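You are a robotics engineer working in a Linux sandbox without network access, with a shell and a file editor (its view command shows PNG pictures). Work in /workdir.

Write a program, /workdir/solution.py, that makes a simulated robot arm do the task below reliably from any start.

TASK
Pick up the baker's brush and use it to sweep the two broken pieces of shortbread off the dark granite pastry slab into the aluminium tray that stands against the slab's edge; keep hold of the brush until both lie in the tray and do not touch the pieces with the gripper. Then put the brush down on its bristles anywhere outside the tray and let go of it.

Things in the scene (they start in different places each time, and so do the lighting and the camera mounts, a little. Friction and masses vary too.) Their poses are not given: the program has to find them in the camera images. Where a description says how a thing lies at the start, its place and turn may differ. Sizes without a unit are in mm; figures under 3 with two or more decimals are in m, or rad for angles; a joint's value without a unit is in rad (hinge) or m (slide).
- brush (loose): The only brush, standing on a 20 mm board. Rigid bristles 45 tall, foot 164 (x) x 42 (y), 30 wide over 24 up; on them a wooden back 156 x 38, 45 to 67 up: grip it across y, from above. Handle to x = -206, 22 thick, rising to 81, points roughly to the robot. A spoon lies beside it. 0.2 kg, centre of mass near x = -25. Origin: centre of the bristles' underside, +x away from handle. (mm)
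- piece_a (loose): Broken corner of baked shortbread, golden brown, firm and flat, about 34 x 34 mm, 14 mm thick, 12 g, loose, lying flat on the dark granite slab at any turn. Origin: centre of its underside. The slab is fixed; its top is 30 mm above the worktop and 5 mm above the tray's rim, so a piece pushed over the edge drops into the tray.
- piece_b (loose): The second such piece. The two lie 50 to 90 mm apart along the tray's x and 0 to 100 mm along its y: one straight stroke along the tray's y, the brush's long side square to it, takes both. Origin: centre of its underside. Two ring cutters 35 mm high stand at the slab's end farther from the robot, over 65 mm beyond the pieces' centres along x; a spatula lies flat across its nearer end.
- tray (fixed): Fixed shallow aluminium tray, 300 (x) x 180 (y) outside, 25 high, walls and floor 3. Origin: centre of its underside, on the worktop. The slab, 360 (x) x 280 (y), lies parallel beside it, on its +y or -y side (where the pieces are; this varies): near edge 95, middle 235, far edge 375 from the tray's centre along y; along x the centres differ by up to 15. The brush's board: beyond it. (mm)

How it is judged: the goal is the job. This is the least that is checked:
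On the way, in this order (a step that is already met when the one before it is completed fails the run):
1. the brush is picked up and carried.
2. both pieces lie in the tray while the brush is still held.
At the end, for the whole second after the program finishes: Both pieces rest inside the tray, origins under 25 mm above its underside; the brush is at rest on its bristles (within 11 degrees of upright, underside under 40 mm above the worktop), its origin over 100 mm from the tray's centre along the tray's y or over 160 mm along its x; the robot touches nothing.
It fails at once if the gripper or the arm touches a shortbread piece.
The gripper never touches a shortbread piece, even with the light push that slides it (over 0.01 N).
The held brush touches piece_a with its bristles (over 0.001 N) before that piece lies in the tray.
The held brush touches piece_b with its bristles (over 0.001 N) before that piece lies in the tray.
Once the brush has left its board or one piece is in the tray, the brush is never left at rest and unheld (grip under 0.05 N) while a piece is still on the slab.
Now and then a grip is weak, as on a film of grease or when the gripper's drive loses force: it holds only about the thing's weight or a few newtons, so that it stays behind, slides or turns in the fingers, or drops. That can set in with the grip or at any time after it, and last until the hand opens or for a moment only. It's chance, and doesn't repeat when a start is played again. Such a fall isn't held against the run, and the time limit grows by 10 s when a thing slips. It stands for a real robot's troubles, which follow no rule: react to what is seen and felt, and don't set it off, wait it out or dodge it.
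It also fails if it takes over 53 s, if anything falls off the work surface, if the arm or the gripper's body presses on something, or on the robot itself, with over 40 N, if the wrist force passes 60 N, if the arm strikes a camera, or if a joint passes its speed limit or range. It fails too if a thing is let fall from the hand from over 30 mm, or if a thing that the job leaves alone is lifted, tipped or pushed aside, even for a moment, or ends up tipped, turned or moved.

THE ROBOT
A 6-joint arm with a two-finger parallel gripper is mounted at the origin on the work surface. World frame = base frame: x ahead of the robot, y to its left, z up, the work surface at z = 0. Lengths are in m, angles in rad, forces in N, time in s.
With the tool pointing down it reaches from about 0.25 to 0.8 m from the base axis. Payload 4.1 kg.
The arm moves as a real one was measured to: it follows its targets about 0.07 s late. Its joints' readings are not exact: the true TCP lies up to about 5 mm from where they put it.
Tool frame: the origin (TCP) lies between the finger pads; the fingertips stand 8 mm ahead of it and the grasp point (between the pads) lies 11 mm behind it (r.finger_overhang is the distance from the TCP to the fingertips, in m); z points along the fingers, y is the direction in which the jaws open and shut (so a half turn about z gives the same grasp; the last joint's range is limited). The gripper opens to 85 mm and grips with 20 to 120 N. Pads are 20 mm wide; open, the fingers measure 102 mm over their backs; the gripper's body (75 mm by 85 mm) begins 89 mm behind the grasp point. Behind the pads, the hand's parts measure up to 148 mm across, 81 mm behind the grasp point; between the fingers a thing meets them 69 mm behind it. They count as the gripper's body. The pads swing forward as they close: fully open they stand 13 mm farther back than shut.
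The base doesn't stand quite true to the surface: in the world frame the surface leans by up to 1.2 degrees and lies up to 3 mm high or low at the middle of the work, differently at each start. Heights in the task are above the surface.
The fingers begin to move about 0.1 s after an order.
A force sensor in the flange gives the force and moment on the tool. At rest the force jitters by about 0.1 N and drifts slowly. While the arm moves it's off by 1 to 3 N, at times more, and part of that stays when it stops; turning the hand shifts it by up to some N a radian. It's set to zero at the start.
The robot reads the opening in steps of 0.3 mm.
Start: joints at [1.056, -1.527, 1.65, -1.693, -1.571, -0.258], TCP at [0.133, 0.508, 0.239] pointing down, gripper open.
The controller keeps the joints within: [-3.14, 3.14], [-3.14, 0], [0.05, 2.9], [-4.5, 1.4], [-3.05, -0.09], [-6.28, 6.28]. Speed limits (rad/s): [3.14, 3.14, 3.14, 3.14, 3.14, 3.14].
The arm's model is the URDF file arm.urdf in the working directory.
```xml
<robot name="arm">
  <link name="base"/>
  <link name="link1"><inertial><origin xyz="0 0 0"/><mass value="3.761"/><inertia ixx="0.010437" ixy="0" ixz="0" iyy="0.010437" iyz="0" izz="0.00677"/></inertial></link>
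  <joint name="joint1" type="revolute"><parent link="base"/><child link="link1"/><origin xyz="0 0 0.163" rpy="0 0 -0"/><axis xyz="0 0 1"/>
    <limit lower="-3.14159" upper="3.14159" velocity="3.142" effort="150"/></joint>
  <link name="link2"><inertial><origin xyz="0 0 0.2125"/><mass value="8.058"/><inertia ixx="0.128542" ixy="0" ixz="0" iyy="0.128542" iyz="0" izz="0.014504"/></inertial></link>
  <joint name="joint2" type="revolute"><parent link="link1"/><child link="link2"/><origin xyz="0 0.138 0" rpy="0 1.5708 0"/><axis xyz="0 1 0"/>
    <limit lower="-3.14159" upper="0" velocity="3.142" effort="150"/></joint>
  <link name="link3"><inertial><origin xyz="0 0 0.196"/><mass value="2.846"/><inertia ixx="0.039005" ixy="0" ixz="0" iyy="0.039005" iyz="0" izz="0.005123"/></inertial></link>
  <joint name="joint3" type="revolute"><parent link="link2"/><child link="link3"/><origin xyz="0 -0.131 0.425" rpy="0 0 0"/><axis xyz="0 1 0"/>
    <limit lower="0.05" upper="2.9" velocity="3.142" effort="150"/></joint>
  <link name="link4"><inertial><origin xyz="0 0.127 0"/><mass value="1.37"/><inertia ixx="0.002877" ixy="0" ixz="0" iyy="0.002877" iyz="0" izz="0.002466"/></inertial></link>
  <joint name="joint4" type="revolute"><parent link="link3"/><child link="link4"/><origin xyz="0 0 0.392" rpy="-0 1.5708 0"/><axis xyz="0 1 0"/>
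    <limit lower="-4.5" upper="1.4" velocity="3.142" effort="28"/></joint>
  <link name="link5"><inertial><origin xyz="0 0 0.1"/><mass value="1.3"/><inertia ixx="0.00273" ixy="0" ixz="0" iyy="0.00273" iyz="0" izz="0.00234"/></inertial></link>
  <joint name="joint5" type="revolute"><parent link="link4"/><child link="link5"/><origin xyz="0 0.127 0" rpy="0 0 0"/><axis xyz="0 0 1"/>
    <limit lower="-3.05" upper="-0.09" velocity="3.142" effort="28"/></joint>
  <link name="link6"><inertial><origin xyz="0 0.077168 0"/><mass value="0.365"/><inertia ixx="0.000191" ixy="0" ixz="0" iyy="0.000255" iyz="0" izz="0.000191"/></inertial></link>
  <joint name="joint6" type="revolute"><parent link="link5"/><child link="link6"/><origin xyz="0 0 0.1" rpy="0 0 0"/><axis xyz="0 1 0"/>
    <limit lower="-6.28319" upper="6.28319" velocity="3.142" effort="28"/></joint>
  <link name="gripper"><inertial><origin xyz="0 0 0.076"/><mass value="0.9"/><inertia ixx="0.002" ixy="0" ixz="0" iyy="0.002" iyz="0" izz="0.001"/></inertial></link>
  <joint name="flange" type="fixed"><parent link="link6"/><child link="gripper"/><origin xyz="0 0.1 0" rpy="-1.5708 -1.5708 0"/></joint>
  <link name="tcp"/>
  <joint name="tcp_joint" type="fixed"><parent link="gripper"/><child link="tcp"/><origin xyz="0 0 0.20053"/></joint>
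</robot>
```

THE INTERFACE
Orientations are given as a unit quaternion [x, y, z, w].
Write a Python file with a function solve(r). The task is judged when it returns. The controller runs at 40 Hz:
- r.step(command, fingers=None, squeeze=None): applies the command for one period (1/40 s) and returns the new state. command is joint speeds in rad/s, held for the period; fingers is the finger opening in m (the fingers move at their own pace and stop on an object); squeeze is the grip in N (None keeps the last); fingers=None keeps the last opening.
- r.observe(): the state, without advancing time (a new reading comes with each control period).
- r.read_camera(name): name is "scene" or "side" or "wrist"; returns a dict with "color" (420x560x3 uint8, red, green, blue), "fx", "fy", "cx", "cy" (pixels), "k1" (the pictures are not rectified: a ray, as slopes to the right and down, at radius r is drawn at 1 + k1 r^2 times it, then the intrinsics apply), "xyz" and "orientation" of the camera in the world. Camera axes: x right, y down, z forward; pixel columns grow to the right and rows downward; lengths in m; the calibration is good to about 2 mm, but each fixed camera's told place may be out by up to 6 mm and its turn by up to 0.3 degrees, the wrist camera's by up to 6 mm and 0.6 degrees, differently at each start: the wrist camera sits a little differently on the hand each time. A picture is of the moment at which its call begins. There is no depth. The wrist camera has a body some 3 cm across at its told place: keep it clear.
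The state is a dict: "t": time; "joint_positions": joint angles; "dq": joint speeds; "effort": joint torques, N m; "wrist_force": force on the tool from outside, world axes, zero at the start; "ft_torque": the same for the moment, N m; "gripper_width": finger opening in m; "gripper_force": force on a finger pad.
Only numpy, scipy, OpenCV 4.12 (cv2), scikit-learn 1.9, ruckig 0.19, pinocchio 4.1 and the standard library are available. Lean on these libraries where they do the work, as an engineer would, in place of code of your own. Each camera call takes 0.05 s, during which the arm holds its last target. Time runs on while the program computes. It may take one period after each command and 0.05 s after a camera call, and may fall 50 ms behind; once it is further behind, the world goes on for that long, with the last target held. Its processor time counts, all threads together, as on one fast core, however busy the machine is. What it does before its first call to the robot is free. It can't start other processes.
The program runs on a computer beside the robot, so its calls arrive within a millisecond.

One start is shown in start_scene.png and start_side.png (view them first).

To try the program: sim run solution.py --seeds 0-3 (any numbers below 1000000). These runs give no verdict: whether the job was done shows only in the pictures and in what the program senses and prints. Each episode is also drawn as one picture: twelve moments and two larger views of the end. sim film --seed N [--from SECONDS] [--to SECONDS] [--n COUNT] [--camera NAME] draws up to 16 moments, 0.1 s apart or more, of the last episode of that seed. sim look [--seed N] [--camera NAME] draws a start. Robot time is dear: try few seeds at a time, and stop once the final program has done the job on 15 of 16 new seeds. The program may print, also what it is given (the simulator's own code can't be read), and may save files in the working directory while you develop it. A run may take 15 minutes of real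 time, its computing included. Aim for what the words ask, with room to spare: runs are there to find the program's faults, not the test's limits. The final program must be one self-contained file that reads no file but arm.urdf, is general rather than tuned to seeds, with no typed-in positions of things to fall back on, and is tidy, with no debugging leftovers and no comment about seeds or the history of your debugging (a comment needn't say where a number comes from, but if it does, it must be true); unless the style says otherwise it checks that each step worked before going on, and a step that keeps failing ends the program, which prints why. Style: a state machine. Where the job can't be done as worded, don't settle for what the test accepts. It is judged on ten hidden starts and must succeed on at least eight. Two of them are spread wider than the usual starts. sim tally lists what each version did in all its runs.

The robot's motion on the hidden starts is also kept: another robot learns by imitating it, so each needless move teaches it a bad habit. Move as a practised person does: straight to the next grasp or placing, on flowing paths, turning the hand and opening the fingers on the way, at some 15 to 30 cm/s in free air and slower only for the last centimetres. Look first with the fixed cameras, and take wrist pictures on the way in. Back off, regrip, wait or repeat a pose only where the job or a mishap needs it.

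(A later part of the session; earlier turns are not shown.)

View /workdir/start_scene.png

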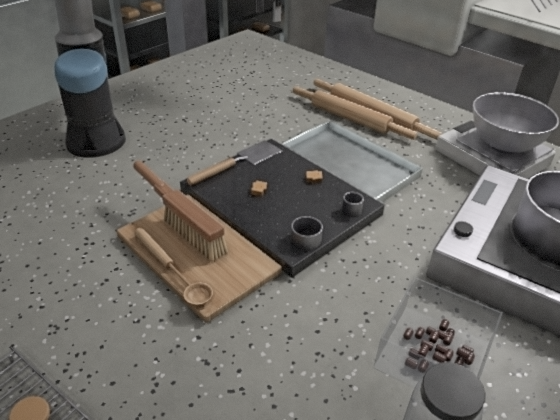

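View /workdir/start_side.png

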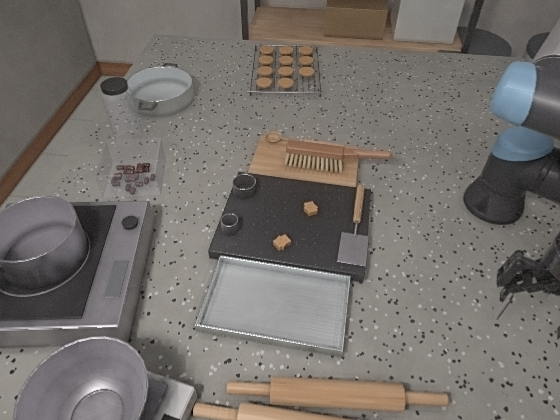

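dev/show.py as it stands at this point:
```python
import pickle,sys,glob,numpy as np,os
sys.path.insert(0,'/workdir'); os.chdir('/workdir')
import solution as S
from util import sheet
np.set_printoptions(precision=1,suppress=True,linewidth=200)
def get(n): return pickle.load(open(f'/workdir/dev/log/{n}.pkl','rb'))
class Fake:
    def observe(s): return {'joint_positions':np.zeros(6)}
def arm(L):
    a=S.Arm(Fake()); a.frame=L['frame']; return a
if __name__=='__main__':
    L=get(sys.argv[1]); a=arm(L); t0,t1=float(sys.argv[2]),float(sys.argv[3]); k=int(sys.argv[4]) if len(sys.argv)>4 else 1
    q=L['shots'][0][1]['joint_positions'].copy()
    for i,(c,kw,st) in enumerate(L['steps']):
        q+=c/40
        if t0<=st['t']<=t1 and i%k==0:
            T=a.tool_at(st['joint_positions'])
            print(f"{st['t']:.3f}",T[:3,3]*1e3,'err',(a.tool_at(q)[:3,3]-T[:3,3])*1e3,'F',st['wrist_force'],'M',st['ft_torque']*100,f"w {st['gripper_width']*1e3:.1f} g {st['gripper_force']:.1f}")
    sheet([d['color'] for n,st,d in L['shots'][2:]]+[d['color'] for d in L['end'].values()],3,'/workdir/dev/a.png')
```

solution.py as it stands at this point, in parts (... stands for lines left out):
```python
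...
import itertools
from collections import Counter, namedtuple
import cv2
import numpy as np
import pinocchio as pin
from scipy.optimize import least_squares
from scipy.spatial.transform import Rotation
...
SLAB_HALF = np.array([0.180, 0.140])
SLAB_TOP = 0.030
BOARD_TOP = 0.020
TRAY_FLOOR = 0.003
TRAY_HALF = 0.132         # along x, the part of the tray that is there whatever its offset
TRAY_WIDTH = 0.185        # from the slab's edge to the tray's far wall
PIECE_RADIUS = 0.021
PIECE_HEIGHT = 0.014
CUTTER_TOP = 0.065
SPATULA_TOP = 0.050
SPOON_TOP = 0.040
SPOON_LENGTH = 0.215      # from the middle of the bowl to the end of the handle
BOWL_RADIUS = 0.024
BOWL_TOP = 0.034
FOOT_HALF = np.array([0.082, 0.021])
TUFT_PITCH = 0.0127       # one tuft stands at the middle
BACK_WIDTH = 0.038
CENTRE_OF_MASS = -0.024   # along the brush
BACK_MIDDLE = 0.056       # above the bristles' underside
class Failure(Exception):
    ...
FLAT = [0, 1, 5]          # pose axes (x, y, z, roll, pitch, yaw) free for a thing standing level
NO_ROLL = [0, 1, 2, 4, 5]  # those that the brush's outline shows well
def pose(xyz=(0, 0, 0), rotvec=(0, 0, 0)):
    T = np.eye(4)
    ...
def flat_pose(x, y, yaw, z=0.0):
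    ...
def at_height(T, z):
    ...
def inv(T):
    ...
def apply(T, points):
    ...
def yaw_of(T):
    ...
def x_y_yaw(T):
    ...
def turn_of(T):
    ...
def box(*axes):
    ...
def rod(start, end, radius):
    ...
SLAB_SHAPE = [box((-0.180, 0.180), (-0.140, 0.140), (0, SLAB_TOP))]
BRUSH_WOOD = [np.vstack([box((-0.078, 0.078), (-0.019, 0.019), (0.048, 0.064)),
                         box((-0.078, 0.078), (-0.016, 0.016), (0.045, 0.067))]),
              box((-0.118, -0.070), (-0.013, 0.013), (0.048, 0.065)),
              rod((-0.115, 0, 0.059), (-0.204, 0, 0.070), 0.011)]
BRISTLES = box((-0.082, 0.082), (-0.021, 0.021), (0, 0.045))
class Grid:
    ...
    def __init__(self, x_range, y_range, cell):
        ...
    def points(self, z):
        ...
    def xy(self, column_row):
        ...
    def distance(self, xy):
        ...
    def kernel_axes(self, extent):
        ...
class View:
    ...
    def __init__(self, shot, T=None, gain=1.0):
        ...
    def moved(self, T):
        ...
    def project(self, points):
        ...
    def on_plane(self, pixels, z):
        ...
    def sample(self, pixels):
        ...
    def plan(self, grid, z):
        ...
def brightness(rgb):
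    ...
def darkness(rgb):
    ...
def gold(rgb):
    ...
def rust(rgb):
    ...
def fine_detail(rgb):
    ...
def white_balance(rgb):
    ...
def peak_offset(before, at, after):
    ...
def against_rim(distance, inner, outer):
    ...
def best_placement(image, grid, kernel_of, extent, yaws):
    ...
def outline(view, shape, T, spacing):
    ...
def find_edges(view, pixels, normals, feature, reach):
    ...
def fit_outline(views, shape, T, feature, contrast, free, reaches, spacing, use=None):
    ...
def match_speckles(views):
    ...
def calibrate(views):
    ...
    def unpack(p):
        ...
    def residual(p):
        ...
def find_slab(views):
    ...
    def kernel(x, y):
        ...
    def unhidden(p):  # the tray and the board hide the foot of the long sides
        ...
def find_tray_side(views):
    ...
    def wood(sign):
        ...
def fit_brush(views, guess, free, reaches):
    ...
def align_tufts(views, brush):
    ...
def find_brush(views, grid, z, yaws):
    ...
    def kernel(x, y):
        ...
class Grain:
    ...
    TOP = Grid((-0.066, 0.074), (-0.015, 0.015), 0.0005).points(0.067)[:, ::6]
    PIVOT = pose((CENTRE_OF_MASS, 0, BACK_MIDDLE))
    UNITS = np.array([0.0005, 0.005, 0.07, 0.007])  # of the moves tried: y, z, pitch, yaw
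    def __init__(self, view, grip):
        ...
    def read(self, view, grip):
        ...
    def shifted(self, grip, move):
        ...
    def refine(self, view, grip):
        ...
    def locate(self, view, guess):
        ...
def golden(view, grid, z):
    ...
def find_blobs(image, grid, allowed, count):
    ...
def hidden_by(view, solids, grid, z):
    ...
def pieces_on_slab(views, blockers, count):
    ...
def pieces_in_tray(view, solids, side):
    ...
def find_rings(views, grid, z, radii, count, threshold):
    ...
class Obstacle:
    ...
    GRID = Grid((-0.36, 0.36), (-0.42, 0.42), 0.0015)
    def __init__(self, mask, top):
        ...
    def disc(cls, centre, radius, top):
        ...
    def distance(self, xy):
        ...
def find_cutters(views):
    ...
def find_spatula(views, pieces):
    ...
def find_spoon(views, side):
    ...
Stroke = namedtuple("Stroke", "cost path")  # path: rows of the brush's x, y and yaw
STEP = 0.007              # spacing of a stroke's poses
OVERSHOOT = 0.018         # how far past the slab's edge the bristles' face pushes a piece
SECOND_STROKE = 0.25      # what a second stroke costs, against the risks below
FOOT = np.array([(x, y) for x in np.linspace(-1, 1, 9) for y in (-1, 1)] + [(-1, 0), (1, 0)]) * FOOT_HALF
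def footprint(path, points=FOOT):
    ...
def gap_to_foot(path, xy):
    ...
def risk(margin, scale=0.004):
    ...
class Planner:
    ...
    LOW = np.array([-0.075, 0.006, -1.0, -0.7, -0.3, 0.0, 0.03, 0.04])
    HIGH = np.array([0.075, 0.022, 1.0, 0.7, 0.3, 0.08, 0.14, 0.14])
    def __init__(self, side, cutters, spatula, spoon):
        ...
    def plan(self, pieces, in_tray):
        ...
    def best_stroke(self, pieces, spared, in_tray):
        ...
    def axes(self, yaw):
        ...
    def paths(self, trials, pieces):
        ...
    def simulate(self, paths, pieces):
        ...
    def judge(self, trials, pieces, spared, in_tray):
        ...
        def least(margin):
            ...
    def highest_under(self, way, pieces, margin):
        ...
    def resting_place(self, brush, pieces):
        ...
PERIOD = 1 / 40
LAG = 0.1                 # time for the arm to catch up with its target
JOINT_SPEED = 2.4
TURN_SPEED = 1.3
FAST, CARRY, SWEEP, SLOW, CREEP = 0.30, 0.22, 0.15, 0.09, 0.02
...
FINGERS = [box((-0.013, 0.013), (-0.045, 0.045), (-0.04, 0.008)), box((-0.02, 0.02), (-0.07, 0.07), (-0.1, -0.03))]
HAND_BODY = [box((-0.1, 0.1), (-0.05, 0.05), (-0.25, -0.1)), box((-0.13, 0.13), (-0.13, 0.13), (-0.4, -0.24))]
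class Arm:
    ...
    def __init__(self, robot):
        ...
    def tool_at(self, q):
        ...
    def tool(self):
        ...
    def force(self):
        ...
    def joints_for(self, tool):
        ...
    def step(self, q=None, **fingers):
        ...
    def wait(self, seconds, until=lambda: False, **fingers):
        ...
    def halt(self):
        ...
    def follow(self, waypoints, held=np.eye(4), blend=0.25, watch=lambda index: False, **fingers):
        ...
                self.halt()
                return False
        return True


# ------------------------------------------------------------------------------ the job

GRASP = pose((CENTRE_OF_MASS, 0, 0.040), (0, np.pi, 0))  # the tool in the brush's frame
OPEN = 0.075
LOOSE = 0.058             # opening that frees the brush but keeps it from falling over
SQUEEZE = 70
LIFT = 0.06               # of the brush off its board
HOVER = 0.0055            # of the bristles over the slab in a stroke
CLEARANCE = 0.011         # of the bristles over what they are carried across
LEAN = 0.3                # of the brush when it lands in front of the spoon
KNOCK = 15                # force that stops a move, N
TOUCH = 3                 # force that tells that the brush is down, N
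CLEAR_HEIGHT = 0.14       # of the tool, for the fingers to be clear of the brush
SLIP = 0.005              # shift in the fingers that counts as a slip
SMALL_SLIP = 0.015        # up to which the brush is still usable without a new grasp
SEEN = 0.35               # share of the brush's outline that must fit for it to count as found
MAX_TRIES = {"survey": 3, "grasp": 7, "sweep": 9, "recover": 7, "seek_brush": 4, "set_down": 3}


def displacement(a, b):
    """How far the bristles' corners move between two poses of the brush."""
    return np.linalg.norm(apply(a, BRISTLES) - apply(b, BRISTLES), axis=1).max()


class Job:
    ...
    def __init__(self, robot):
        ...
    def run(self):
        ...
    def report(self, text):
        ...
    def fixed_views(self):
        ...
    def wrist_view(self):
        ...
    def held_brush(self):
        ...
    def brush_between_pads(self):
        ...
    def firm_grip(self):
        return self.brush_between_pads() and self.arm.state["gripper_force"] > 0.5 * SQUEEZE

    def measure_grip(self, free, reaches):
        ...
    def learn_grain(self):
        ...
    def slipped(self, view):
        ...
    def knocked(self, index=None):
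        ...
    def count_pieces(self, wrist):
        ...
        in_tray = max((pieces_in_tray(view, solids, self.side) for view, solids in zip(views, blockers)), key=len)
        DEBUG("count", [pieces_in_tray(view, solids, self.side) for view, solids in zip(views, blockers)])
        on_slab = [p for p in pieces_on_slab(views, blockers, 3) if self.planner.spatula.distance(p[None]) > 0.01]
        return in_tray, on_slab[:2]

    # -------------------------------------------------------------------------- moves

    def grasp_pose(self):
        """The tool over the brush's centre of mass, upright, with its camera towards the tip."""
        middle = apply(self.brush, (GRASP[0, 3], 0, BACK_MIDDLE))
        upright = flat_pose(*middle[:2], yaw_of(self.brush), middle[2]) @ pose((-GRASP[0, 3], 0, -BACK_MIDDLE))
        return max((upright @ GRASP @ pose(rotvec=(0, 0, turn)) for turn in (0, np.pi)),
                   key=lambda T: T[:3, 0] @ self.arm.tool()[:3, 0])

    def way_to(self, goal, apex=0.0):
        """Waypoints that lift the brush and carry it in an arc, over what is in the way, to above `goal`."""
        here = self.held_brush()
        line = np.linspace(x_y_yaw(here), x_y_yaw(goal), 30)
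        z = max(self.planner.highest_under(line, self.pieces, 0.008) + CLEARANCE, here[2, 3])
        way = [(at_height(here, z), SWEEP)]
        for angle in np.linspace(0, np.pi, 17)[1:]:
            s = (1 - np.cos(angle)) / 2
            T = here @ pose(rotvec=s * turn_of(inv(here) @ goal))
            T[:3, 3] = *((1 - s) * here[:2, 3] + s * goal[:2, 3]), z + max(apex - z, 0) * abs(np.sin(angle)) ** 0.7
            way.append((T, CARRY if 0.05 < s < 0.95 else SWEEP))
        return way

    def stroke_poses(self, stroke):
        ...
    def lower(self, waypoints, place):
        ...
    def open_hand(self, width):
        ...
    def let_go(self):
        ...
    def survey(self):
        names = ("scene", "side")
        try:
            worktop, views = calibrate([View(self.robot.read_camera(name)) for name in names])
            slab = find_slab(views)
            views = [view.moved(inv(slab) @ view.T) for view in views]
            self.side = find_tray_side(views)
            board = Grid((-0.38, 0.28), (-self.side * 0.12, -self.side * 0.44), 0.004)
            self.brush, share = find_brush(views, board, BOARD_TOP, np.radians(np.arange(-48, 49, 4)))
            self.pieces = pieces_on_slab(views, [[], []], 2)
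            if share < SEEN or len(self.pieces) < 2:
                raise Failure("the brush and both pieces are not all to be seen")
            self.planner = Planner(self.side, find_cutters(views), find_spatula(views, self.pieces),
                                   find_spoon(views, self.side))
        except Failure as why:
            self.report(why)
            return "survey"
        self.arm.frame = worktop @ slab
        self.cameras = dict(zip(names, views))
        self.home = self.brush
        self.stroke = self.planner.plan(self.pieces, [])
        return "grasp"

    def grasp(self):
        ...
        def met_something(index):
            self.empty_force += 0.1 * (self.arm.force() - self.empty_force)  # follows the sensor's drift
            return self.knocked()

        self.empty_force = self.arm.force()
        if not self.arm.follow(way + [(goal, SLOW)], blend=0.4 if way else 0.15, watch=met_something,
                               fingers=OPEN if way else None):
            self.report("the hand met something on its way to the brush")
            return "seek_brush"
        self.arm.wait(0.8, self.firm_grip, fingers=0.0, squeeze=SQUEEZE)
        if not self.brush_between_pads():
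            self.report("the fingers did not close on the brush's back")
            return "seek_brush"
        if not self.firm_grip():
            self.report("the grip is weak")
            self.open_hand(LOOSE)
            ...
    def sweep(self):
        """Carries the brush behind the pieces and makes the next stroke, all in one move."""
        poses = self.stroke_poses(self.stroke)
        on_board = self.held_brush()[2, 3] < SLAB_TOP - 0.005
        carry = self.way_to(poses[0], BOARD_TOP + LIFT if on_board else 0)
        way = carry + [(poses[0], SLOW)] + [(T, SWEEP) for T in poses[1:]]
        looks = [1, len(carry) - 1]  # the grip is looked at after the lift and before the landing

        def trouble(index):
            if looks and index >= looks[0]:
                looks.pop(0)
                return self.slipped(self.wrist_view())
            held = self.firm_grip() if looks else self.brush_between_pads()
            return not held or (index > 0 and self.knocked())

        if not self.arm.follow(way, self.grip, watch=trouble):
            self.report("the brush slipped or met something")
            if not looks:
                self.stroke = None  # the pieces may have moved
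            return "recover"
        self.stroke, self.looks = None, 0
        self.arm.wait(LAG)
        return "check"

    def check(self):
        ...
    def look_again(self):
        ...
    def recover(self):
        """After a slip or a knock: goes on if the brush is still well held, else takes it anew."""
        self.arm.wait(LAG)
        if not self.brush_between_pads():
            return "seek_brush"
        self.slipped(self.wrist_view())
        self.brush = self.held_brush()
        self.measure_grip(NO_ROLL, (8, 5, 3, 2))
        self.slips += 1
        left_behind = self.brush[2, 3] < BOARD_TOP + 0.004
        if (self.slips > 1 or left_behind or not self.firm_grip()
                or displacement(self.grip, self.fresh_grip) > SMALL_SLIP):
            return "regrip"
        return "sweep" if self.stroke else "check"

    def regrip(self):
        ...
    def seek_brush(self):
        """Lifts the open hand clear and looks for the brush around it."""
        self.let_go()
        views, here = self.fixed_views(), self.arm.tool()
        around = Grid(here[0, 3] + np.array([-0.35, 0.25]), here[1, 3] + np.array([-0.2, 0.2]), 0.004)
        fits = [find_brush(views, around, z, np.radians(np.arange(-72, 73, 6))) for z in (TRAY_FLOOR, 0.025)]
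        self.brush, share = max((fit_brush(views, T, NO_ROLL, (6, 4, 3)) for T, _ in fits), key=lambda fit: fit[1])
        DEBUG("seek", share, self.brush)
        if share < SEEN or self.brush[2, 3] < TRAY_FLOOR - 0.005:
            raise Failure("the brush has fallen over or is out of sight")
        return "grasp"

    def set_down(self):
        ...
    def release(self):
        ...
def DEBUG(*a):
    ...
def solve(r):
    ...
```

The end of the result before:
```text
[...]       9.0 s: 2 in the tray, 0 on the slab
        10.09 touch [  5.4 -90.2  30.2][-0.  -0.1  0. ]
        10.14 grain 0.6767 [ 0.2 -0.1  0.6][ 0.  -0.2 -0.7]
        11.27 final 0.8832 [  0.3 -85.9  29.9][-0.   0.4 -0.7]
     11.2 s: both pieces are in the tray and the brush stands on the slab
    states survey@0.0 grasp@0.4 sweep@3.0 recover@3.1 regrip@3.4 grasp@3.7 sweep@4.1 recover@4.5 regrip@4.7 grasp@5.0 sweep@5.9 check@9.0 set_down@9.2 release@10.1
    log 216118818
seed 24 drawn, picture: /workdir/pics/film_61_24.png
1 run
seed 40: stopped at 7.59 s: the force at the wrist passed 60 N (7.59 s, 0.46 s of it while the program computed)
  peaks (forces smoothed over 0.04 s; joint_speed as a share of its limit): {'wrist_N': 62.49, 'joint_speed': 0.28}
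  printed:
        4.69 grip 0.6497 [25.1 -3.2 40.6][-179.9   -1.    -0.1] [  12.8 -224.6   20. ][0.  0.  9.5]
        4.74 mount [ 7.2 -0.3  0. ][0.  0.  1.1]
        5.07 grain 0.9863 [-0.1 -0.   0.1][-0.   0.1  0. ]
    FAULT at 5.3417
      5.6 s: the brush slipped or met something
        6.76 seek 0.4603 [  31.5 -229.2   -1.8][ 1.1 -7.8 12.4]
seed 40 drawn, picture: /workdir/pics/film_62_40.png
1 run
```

```bash
cd /workdir; sim film --seed 9 --from 5.3 --to 6.4 --n 12 --camera scene; sim film --seed 40 --from 5.2 --to 7.5 --n 12 --camera side; cd dev; python show.py 216118818 2.5 3.2; python show.py 216086407 7.6 8.0; wc -l ../solution.py
```

View /workdir/dev/a.png

```text
picture: /workdir/pics/part_1_9.png
picture: /workdir/pics/part_2_40.png
2.517 [-55.2 274.5  60. ] err [0.1 0.  0. ] F [ 0.9 -1.6  0.2] M [-4.4  0.  -3. ] w 75.0 g 0.0
2.542 [-55.2 274.5  59.9] err [0.  0.  0.1] F [ 1.1 -1.5  0.1] M [-3.7  0.4 -2.7] w 75.0 g 0.0
2.567 [-55.2 274.5  59.9] err [0.  0.  0.1] F [ 0.8 -1.5  0.2] M [-3.8  0.8 -3.6] w 75.0 g 0.0
2.592 [-55.2 274.5  60. ] err [0. 0. 0.] F [ 0.8 -1.4  0.1] M [-3.8  0.6 -3.8] w 75.0 g 0.0
2.617 [-55.1 274.5  60. ] err [0. 0. 0.] F [ 1.  -1.4 -0.1] M [-3.  -0.2 -3.2] w 72.7 g 0.0
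2.642 [-55.1 274.5  60. ] err [0. 0. 0.] F [ 0.9 -1.6 -0.2] M [-3.7 -0.1 -3.9] w 69.1 g 0.0
2.667 [-55.1 274.5  60. ] err [-0.  0.  0.] F [ 0.9 -1.7 -0. ] M [-2.9  0.2 -4.3] w 65.5 g 0.0
2.692 [-55.1 274.5  60. ] err [-0.  0.  0.] F [ 0.9 -1.7  0. ] M [-3.5  0.3 -3. ] w 61.5 g 0.0
2.717 [-55.1 274.5  60. ] err [-0.  0.  0.] F [ 0.9 -1.7 -0.2] M [-2.3  0.3 -3.5] w 57.9 g 0.0
2.742 [-55.1 274.5  60. ] err [-0.  0.  0.] F [ 1.1 -1.6  0.2] M [-3.6  0.1 -3.7] w 54.0 g 0.0
2.767 [-55.1 274.5  60. ] err [-0.  0.  0.] F [ 1.  -1.7  0. ] M [-3.5 -0.2 -3.8] w 50.3 g 0.0
2.792 [-55.1 274.6  60.1] err [-0.1 -0.1 -0.1] F [ 0.4 -1.4  0.2] M [-0.3  4.3 -3.5] w 46.7 g 0.0
2.817 [-55.1 274.6  60.1] err [-0.1 -0.1 -0.1] F [1.2 0.4 1. ] M [34.1 -8.5 -3.4] w 42.8 g 0.3
2.842 [-55.1 274.6  60.1] err [-0.1 -0.1 -0.1] F [1.2 0.  0.8] M [29.7 -8.  -1.8] w 39.2 g 0.3
2.867 [-54.9 274.6  60.3] err [-0.2 -0.1 -0.3] F [ 0.5 -0.4 13.6] M [33.1 16.   1.8] w 35.9 g 49.8
3.042 [-54.7 274.8  60.6] err [-0.4 -0.3 -0.6] F [-0.  -1.6  7.4] M [12.8 13.7  5.1] w 35.2 g 70.3
3.067 [-54.7 274.8  60.6] err [-0.4 -0.3 -0.4] F [ 0.4 -1.4  6.3] M [17.8  4.3  4.8] w 35.2 g 70.3
3.092 [-54.8 274.8  60.6] err [-0.3 -0.3  0.1] F [ 1.1 -0.9 -0.3] M [15.7 -7.4 -1.1] w 35.9 g 51.8
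3.117 [-55.  274.6  60.6] err [-0.1 -0.1  1.1] F [ 1.2 -1.4 -1.2] M [ 6.1 -8.4 -2.8] w 36.5 g 34.8
3.142 [-55.1 274.5  60.8] err [ 0.2  0.1 -0.2] F [ 0.5 -2.3 -2.2] M [-13.1   7.7  -4. ] w 36.5 g 34.7
3.167 [-55.1 274.6  60.9] err [ 0.1  0.1 -0.4] F [ 0.8 -1.7 -0.6] M [-1.7 -1.2 -4.4] w 36.5 g 34.5
3.192 [-55.  274.6  60.9] err [ 0.   0.  -0.3] F [ 0.3 -1.9 -1.8] M [-2.5 -0.4 -3.6] w 36.8 g 32.1
7.600 [  -5.3 -231.4  113.6] err [  1.5  -9.7 -11.2] F [-2.8 -2.4  0.1] M [-16.8 -10.1   6.1] w 75.0 g 0.0
7.625 [  -4.6 -235.7  109.2] err [  1.3  -8.  -11.5] F [-3.  -2.1 -0.1] M [-20.2 -11.3   5.4] w 75.0 g 0.0
7.650 [  -4.  -239.4  104.6] err [  1.1  -6.3 -11.7] F [-2.2 -3.3  0.4] M [-19.  -11.2   4.9] w 75.0 g 0.0
7.675 [  -3.6 -242.4   99.9] err [  0.9  -4.8 -11.5] F [-2.4 -3.3  0.2] M [-18.7 -11.    5.7] w 75.0 g 0.0
7.700 [  -3.2 -244.8   95.1] err [  0.7  -3.4 -11.3] F [-2.2 -2.9 -0.1] M [-16.2  -9.4   5.8] w 75.0 g 0.0
7.725 [  -3.  -246.5   90.4] err [  0.6  -2.3 -10.8] F [-2.4 -2.9 -0.4] M [-13.5  -8.1   6.1] w 75.0 g 0.0
7.750 [  -2.8 -247.7   85.8] err [  0.5  -1.4 -10.3] F [-2.5 -2.1 -0.5] M [-12.6  -8.4   5.2] w 75.0 g 0.0
7.775 [  -2.7 -248.5   81.4] err [ 0.4 -0.8 -9.8] F [-2.7 -2.4 -0.4] M [-10.6  -7.5   7.2] w 75.0 g 0.0
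7.800 [  -2.6 -249.    77.2] err [ 0.3 -0.4 -9.2] F [-1.8 -1.9 -1.4] M [-6.5 -7.4  6.2] w 75.0 g 0.0
7.825 [  -2.5 -249.3   73.3] err [ 0.2 -0.1 -8.7] F [-1.2 -2.1 -1.2] M [-4.7 -6.8  6. ] w 75.0 g 0.0
7.850 [  -2.5 -249.4   69.5] err [ 0.2 -0.  -8.2] F [-1.5 -1.6 -1.9] M [-3.3 -5.8  5.4] w 75.0 g 0.0
7.875 [  -2.5 -249.5   66.1] err [ 0.2  0.  -7.8] F [-2.2 -1.1 -1.5] M [-1.7 -5.6  5.5] w 75.0 g 0.0
7.900 [  -2.4 -249.4   62.8] err [ 0.1 -0.  -7.4] F [-13.    8.8  73.3] M [636.4 407.2  55.9] w 75.0 g 43.5
7.925 [  -1.9 -249.8   62. ] err [-0.5  0.4  0.8] F [-22.2   7.1  81.1] M [634.6 670.5  93.6] w 75.0 g 40.7
7.950 [  -1.6 -249.9   62.9] err [-0.7  0.5 -0.1] F [-11.3   2.4  35.5] M [277.8 299.6  43.3] w 75.0 g 18.1
7.975 [  -1.8 -249.9   63.7] err [-0.6  0.5 -0.8] F [-5.9  0.2 13.9] M [106.  112.2  19.9] w 75.0 g 6.7
8.000 [  -1.9 -249.9   64. ] err [-0.5  0.4 -1. ] F [-3.3 -1.3  5.9] M [38.7 24.3  8.7] w 75.0 g 2.9
1167 ../solution.py
```

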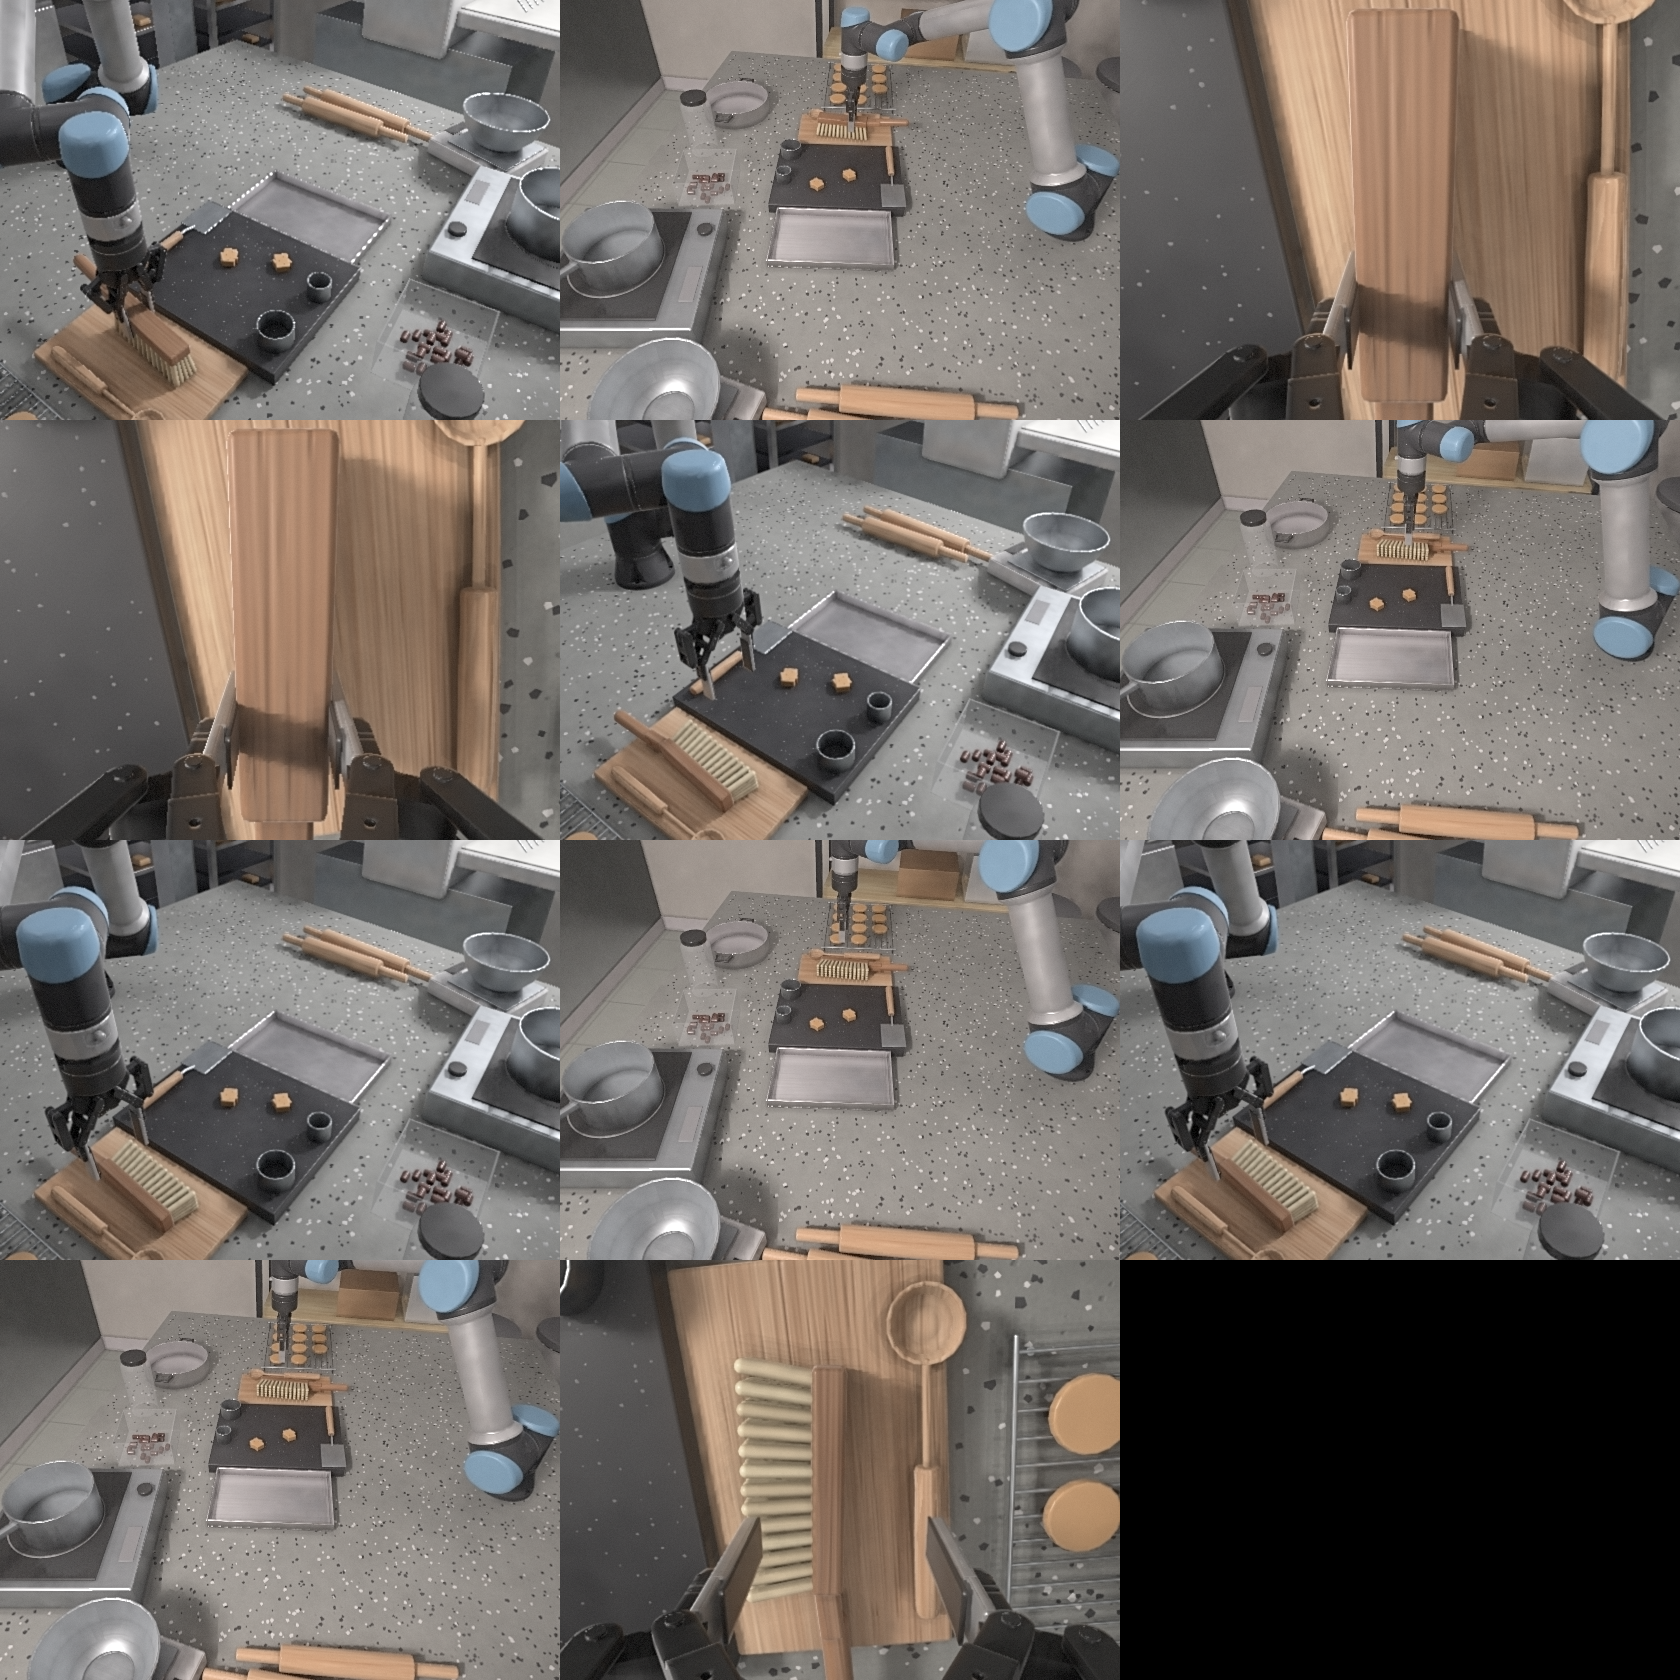

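View /workdir/pics/part_1_9.png

View /workdir/pics/part_2_40.png

```bash
cd /workdir/dev; python show.py 216118818 3.1 3.7 | cut -c1-150 | awk 'NR%2'; python - <<'E'
from show import *
L=get('216118818'); sheet([d['color'] for n,st,d in L['shots'] if n=='wrist'][:9],3,'/workdir/dev/a.png')
E
```

View /workdir/dev/a.png

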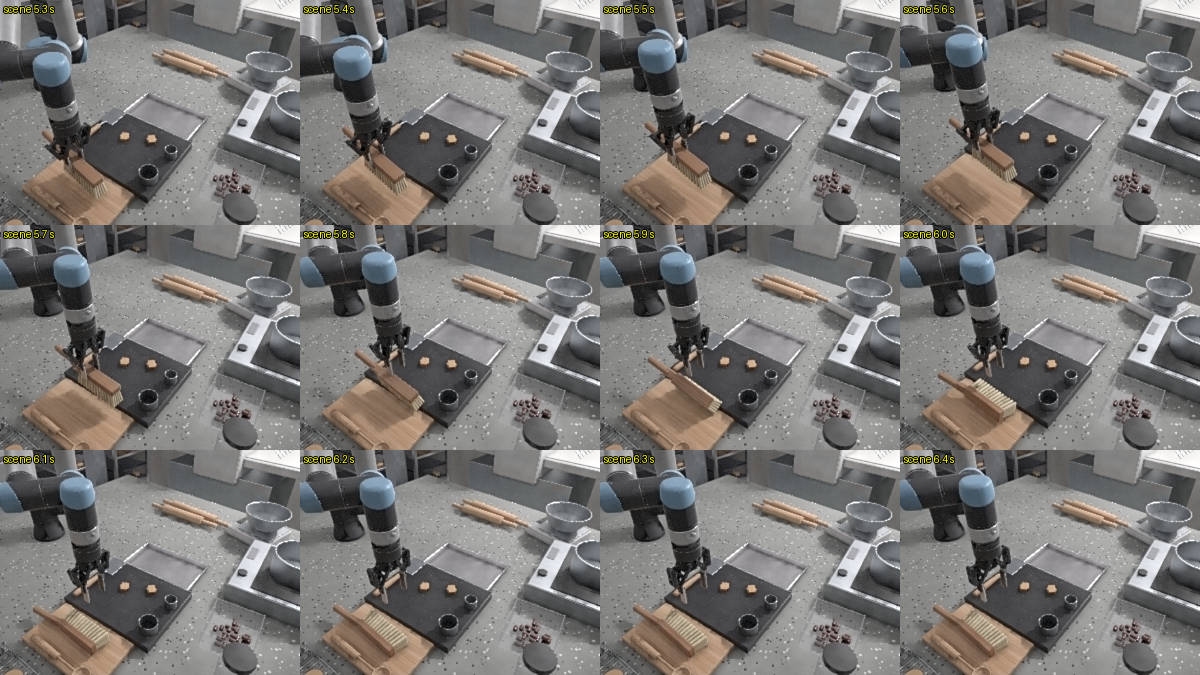

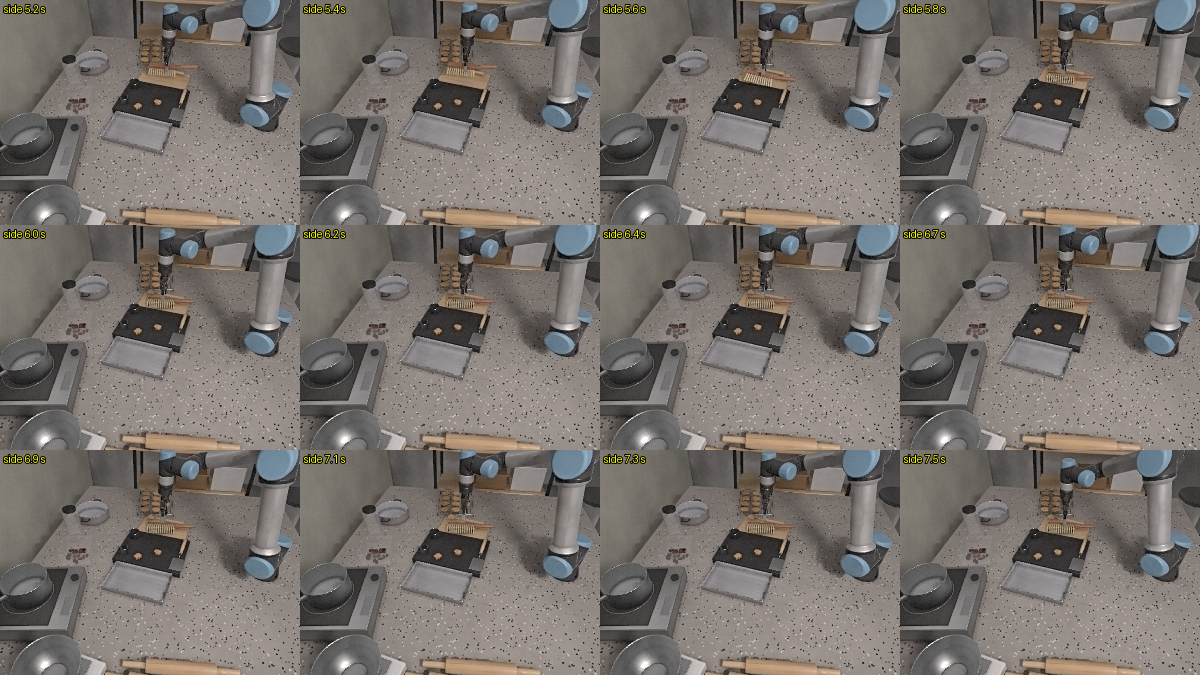

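```text
3.117 [-55.  274.6  60.6] err [-0.1 -0.1  1.1] F [ 1.2 -1.4 -1.2] M [ 6.1 -8.4 -2.8] w 36.5 g 34.8
3.167 [-55.1 274.6  60.9] err [ 0.1  0.1 -0.4] F [ 0.8 -1.7 -0.6] M [-1.7 -1.2 -4.4] w 36.5 g 34.5
3.217 [-55.1 274.6  60.7] err [ 0.1  0.  -0.1] F [-0.3 -1.9 -0.1] M [-7.6 14.7 -4. ] w 36.8 g 32.3
3.417 [-55.  274.6  60.6] err [ 0. -0. -0.] F [-0.2 -2.3  0.8] M [-13.1  19.2  -4.5] w 36.8 g 30.7
3.467 [-55.  274.6  60.6] err [ 0. -0. -0.] F [-0.1 -2.2  1. ] M [-13.2  18.8  -4.3] w 36.8 g 30.7
3.517 [-55.  274.6  60.6] err [ 0.  0. -0.] F [ 0.5 -1.7 -0.5] M [-4.3  1.6 -4.8] w 39.2 g 0.0
3.567 [-55.  274.6  60.6] err [0. 0. 0.] F [ 0.4 -1.9  0. ] M [-3.8  2.1 -4.4] w 46.4 g 0.0
Traceback (most recent call last):
  File "<stdin>", line 1, in <module>
  File "/workdir/dev/show.py", line 4, in <module>
    from util import sheet
ModuleNotFoundError: No module named 'util'
```

```text
read_image /workdir/dev/a.png failed: ret.returncode=1, ret.stderr=b'convert: the picture is 1680x4620 pixels; each side may be at most 4096\n'
```

```bash
cd /workdir/dev; python - <<'E'
def cut(a,b,new):
    global s
    i=s.index(a); j=s.index(b,i); s=s[:i]+new+s[j:]
s=open('part_b.py').read()
s=s.replace("0.040), (0, np.pi, 0))  # the tool in the brush's frame","0.040), (np.pi, 0, 0))  # the tool in the brush's frame, camera to the tip")
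cut('    def grasp_pose','    def way_to','''    def grasp_pose(self):
        """The tool upright over the brush's centre of mass, less any side error that an earlier grasp showed."""
        across = 0 if self.fresh_grip is None else inv(self.fresh_grip)[1, 3]
        x, y, z = apply(self.brush, (CENTRE_OF_MASS, across, BACK_MIDDLE))
        return flat_pose(x, y, yaw_of(self.brush), z) @ pose((-CENTRE_OF_MASS, 0, -BACK_MIDDLE)) @ GRASP

''')
cut('        z = max(self.planner.highest_under(line','        return way','''        clear = self.planner.highest_under(line, self.pieces, 0.008) + CLEARANCE
        start = at_height(here, max(clear, here[2, 3]))
        end = at_height(goal, clear)
        way = [(start, SWEEP)]
        for angle in np.linspace(0, np.pi, 17)[1:]:
            s = (1 - np.cos(angle)) / 2
            T = here @ pose(rotvec=s * turn_of(inv(here) @ goal))
            T[:3, 3] = (1 - s) * start[:3, 3] + s * end[:3, 3]
            T[2, 3] += max(apex - start[2, 3], 0) * abs(np.sin(angle)) ** 0.7
            way.append((T, CARRY if 0.05 < s < 0.95 else SWEEP))
''')
s=s.replace("> 0.5 * SQUEEZE","> 0.7 * SQUEEZE").replace("LIFT = 0.06 ","LIFT = 0.056")
s=s.replace('''before the landing

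''','''before the landing
        # Once the brush is over the slab a weak grip only lets it sink onto it, and the stroke can go on.
        supported = len(carry) + 1 + np.argmax(self.side * self.stroke.path[:, 1] > FOOT_HALF[1] - SLAB_HALF[1])

''')
s=s.replace("held = self.firm_grip() if looks else","held = self.firm_grip() if index < supported else")
s=s.replace('''        self.slipped(self.wrist_view())
        self.brush = self.held_brush()
        self.measure_grip(NO_ROLL, (8, 5, 3, 2))''','''        self.slipped(self.wrist_view())
        self.brush = self.held_brush()
        if not self.firm_grip() and self.brush[2, 3] > SLAB_TOP + CLEARANCE:  # no time to lose
            return "regrip"
        self.measure_grip(NO_ROLL, (8, 5, 3, 2))''')
cut('        if share < SEEN or self.brush[2, 3] < TRAY_FLOOR','        return "grasp"','''        over_tray = self.side * self.brush[1, 3] > SLAB_HALF[1]
        if share < CLEARLY_SEEN or self.brush[2, 3] < (TRAY_FLOOR if over_tray else BOARD_TOP) - 0.005:
            raise Failure("the brush has fallen over or is out of sight")
''')
s=s.replace("count as found\n","count as found\nCLEARLY_SEEN = 0.5        # the same when it is not known to be upright\n")
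open('part_b.py','w').write(s)
E
cat part_a.py part_b.py > ../solution.py; sed -i 's/sys.path.insert(0,./sys.path.insert(0,"\/workdir\/dev"); &/' show.py; cd ..; sim run dev/wrap.py --seeds 100-105 | grep -v -E "drawn|mount"
```

```text
seed 100: ran (12.08 s, 0.43 s of it while the program computed)
  peaks (forces smoothed over 0.04 s; joint_speed as a share of its limit): {'wrist_N': 8.88, 'joint_speed': 0.26}
  printed:
        4.53 grip 0.7157 [24.6  1.8 40.6][-180.     0.2   -0.1] [  44.2 -219.8   20. ][0.  0.  7.1]
        5.16 grain 0.9798 [ 0.2 -0.  -0. ][ 0.  -0.2  0. ]
        5.93 grain 0.9511 [-0.1 -0.5 -0.1][-0.   0.1 -1. ]
      6.0 s: the brush slipped or met something
        6.13 grain 0.9448 [-0.4 -0.4 -6.5][ 0.   0.6 -0.9]
        6.23 grip 0.7053 [24.7  3.5 47.3][-179.9   -1.    -1.4] [ 16.4 -71.7  67.5][ 0.1  0.8 -7.1]
        6.28 grain 0.9472 [0.2 1.3 0.2][-0.  -0.2 -0.2]
        6.38 count [array([], dtype=float64), array([], dtype=float64), array([], dtype=float64)]
      6.1 s: 0 in the tray, 2 on the slab
        6.66 grain 0.9453 [0.3 1.3 0.2][-0.  -0.3 -0.2]
        6.83 grain 0.9488 [0.3 1.3 0.3][ 0.  -0.3 -0.2]
        8.51 grain 0.9279 [-0.1  1.3 -0. ][ 0.   0.1 -0.2]
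        8.61 count [array([ 85.4, 197.3]), array([-48.6, 179.3,  80. , 201.2]), array([ 80.3, 203.2])]
      8.5 s: 2 in the tray, 0 on the slab
        9.46 touch [15.  90.  30.8][-0.  0. -0.]
        9.51 grain 0.9328 [0.1 1.3 0.1][ 0.  -0.1 -0.2]
        10.63 final 0.8317 [12.7 88.1 30.2][ 0.   0.8 -0.7]
     10.5 s: both pieces are in the tray and the brush stands on the slab
    states survey@0.0 grasp@0.5 sweep@4.6 recover@6.0 check@6.2 sweep@6.5 check@8.5 set_down@8.6 release@9.5
    log 216270016
seed 101: ran (11.37 s, 0.75 s of it while the program computed)
  peaks (forces smoothed over 0.04 s; joint_speed as a share of its limit): {'wrist_N': 13.14, 'joint_speed': 0.43}
  printed:
        3.67 grip 0.7037 [24.9  3.5 40.6][179.9  -0.4   0.1] [-24.6 254.3  20. ][  0.   0. -21.]
        4.30 grain 0.9800 [ 0.1 -0.   0.2][-0.  -0.1  0. ]
        5.45 grain 0.8221 [-0.2 -0.1 -0.5][ 0.   0.2 -0.1]
        7.72 grain 0.8289 [-0.6 -0.2 -0.5][ 0.   0.6 -0.2]
        7.83 count [array([ -18.7, -174.9,   46.4, -180.5]), array([], dtype=float64), array([  53.4, -192.3,  -11.1, -189.9])]
      7.7 s: 2 in the tray, 0 on the slab
        8.75 touch [  0.2 -90.2  29.5][-0. -0.  0.]
        8.80 grain 0.8457 [-0.6 -0.1 -0.1][ 0.   0.6 -0.2]
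        9.93 final 0.8601 [ -3.3 -85.2  30.7][-0.   0.4 -0.6]
      9.8 s: both pieces are in the tray and the brush stands on the slab
    states survey@0.0 grasp@0.8 sweep@3.7 check@7.7 set_down@7.8 release@8.8
    log 216260784
seed 102: ran (10.18 s, 0.51 s of it while the program computed)
  peaks (forces smoothed over 0.04 s; joint_speed as a share of its limit): {'wrist_N': 15.1, 'joint_speed': 0.2}
  printed:
        3.33 grip 0.7662 [23.7  6.7 40.7][180.   -0.4   0.1] [-16.6 243.8  20. ][0.  0.  0.9]
        3.78 grain 0.9878 [ 0. -0. -0.][ 0. -0.  0.]
        4.81 grain 0.9819 [ 0.2  0.  -0.2][-0.  -0.2 -0. ]
        6.58 grain 0.9768 [-0.3 -0.1  0.2][-0.   0.3 -0.3]
        6.68 count [array([   6.8, -179.9,   78.3, -195.8]), array([], dtype=float64), array([  36.6, -191.8,  -13.6, -188.9])]
      6.5 s: 2 in the tray, 0 on the slab
        7.56 touch [  0.4 -90.2  30.2][-0.  -0.1  0. ]
        7.61 grain 0.9779 [-0.3 -0.1  0.4][-0.   0.3 -0.3]
        8.73 final 0.9027 [ -2.9 -86.3  30.7][-0.   0.5 -0.3]
      8.6 s: both pieces are in the tray and the brush stands on the slab
    states survey@0.0 grasp@0.6 sweep@3.4 check@6.5 set_down@6.7 release@7.6
    log 216258075
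seed 103: ran (11.81 s, 0.43 s of it while the program computed)
  peaks (forces smoothed over 0.04 s; joint_speed as a share of its limit): {'wrist_N': 12.73, 'joint_speed': 0.26}
  printed:
        4.83 grip 0.7251 [26.2  0.9 40.6][-180.    -0.1   -0.1] [   8.6 -212.6   20. ][ 0.  0. -8.]
        5.21 grain 0.9886 [ 0.2 -0.  -0.1][-0.  -0.2  0. ]
        5.76 grain 0.9766 [ 0.1  0.  -0.1][-0.  -0.1  0. ]
        8.13 grain 0.9746 [-0.2 -0.3  0.1][-0.   0.2 -0.4]
        8.23 count [array([], dtype=float64), array([-26.4, 209.4,  24.2, 178.8]), array([-24.3, 206.2,  25. , 191.5])]
      8.1 s: 2 in the tray, 0 on the slab
        9.18 touch [-4.7 89.9 29.7][-0.  -0.1  0. ]
        9.23 grain 0.9767 [-0.1 -0.3  0.1][-0.   0.1 -0.4]
        10.36 final 0.8278 [-3.7 90.1 30.7][-0.   0.2 -0.5]
     10.3 s: both pieces are in the tray and the brush stands on the slab
    states survey@0.0 grasp@0.5 sweep@4.9 check@8.1 set_down@8.2 release@9.2
    log 216260304
seed 104: ran (11.38 s, 0.28 s of it while the program computed)
  peaks (forces smoothed over 0.04 s; joint_speed as a share of its limit): {'wrist_N': 15.62, 'joint_speed': 0.3}
  printed:
        4.46 grip 0.7749 [23.4 -2.1 40.6][-179.9   -1.    -0.1] [  13.7 -225.4   20. ][0.  0.  9.9]
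        4.83 grain 0.9835 [ 0.2 -0.   0. ][-0.  -0.2 -0. ]
        5.53 grain 0.9766 [-0.1 -0.   0.2][-0.   0.1 -0. ]
        7.76 grain 0.9598 [-0.3 -0.1  0.2][ 0.   0.3 -0.1]
        7.86 count [array([], dtype=float64), array([-61.3, 200.9,  -1.8, 178.4]), array([ -6. , 192.6])]
      7.7 s: 2 in the tray, 0 on the slab
        8.76 touch [-14.6  90.1  30.8][ 0.  -0.1  0. ]
        8.81 grain 0.9527 [-0.3 -0.1  0.1][ 0.   0.3 -0.1]
        9.93 final 0.8247 [-15.8  86.8  31.2][ 0.   0.5 -0.2]
      9.8 s: both pieces are in the tray and the brush stands on the slab
    states survey@0.0 grasp@0.4 sweep@4.5 check@7.7 set_down@7.9 release@8.8
    log 216284275
seed 105: ran (10.47 s, 0.35 s of it while the program computed)
  peaks (forces smoothed over 0.04 s; joint_speed as a share of its limit): {'wrist_N': 16.0, 'joint_speed': 0.27}
  printed:
        3.38 grip 0.7073 [24.   5.2 40.7][180.   -0.5   0.1] [ 34.9 256.6  20. ][ 0.   0.  -0.3]
        3.83 grain 0.9796 [-0.6 -0.   0.1][-0.   0.6 -0. ]
        4.53 grain 0.9463 [-1.   0.   0.6][ 0.   1.  -0.1]
        6.83 grain 0.9609 [-0.5 -0.4  0.2][-0.   0.5 -0.8]
        6.92 count [array([  27.1, -199.3,  -39.2, -202.4]), array([], dtype=float64), array([  30.7, -205.1,  -31.7, -207.6])]
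      6.8 s: 2 in the tray, 0 on the slab
        7.85 touch [ -4.7 -90.3  29.8][-0.  -0.1  0. ]
        7.90 grain 0.9552 [-0.9 -0.3  0.1][-0.   1.  -0.8]
        9.03 final 0.8756 [ -7.6 -87.8  30.8][-0.1  0.4 -0.5]
      8.9 s: both pieces are in the tray and the brush stands on the slab
    states survey@0.0 grasp@0.5 sweep@3.4 check@6.8 set_down@6.9 release@7.9
    log 216287859
6 run
```

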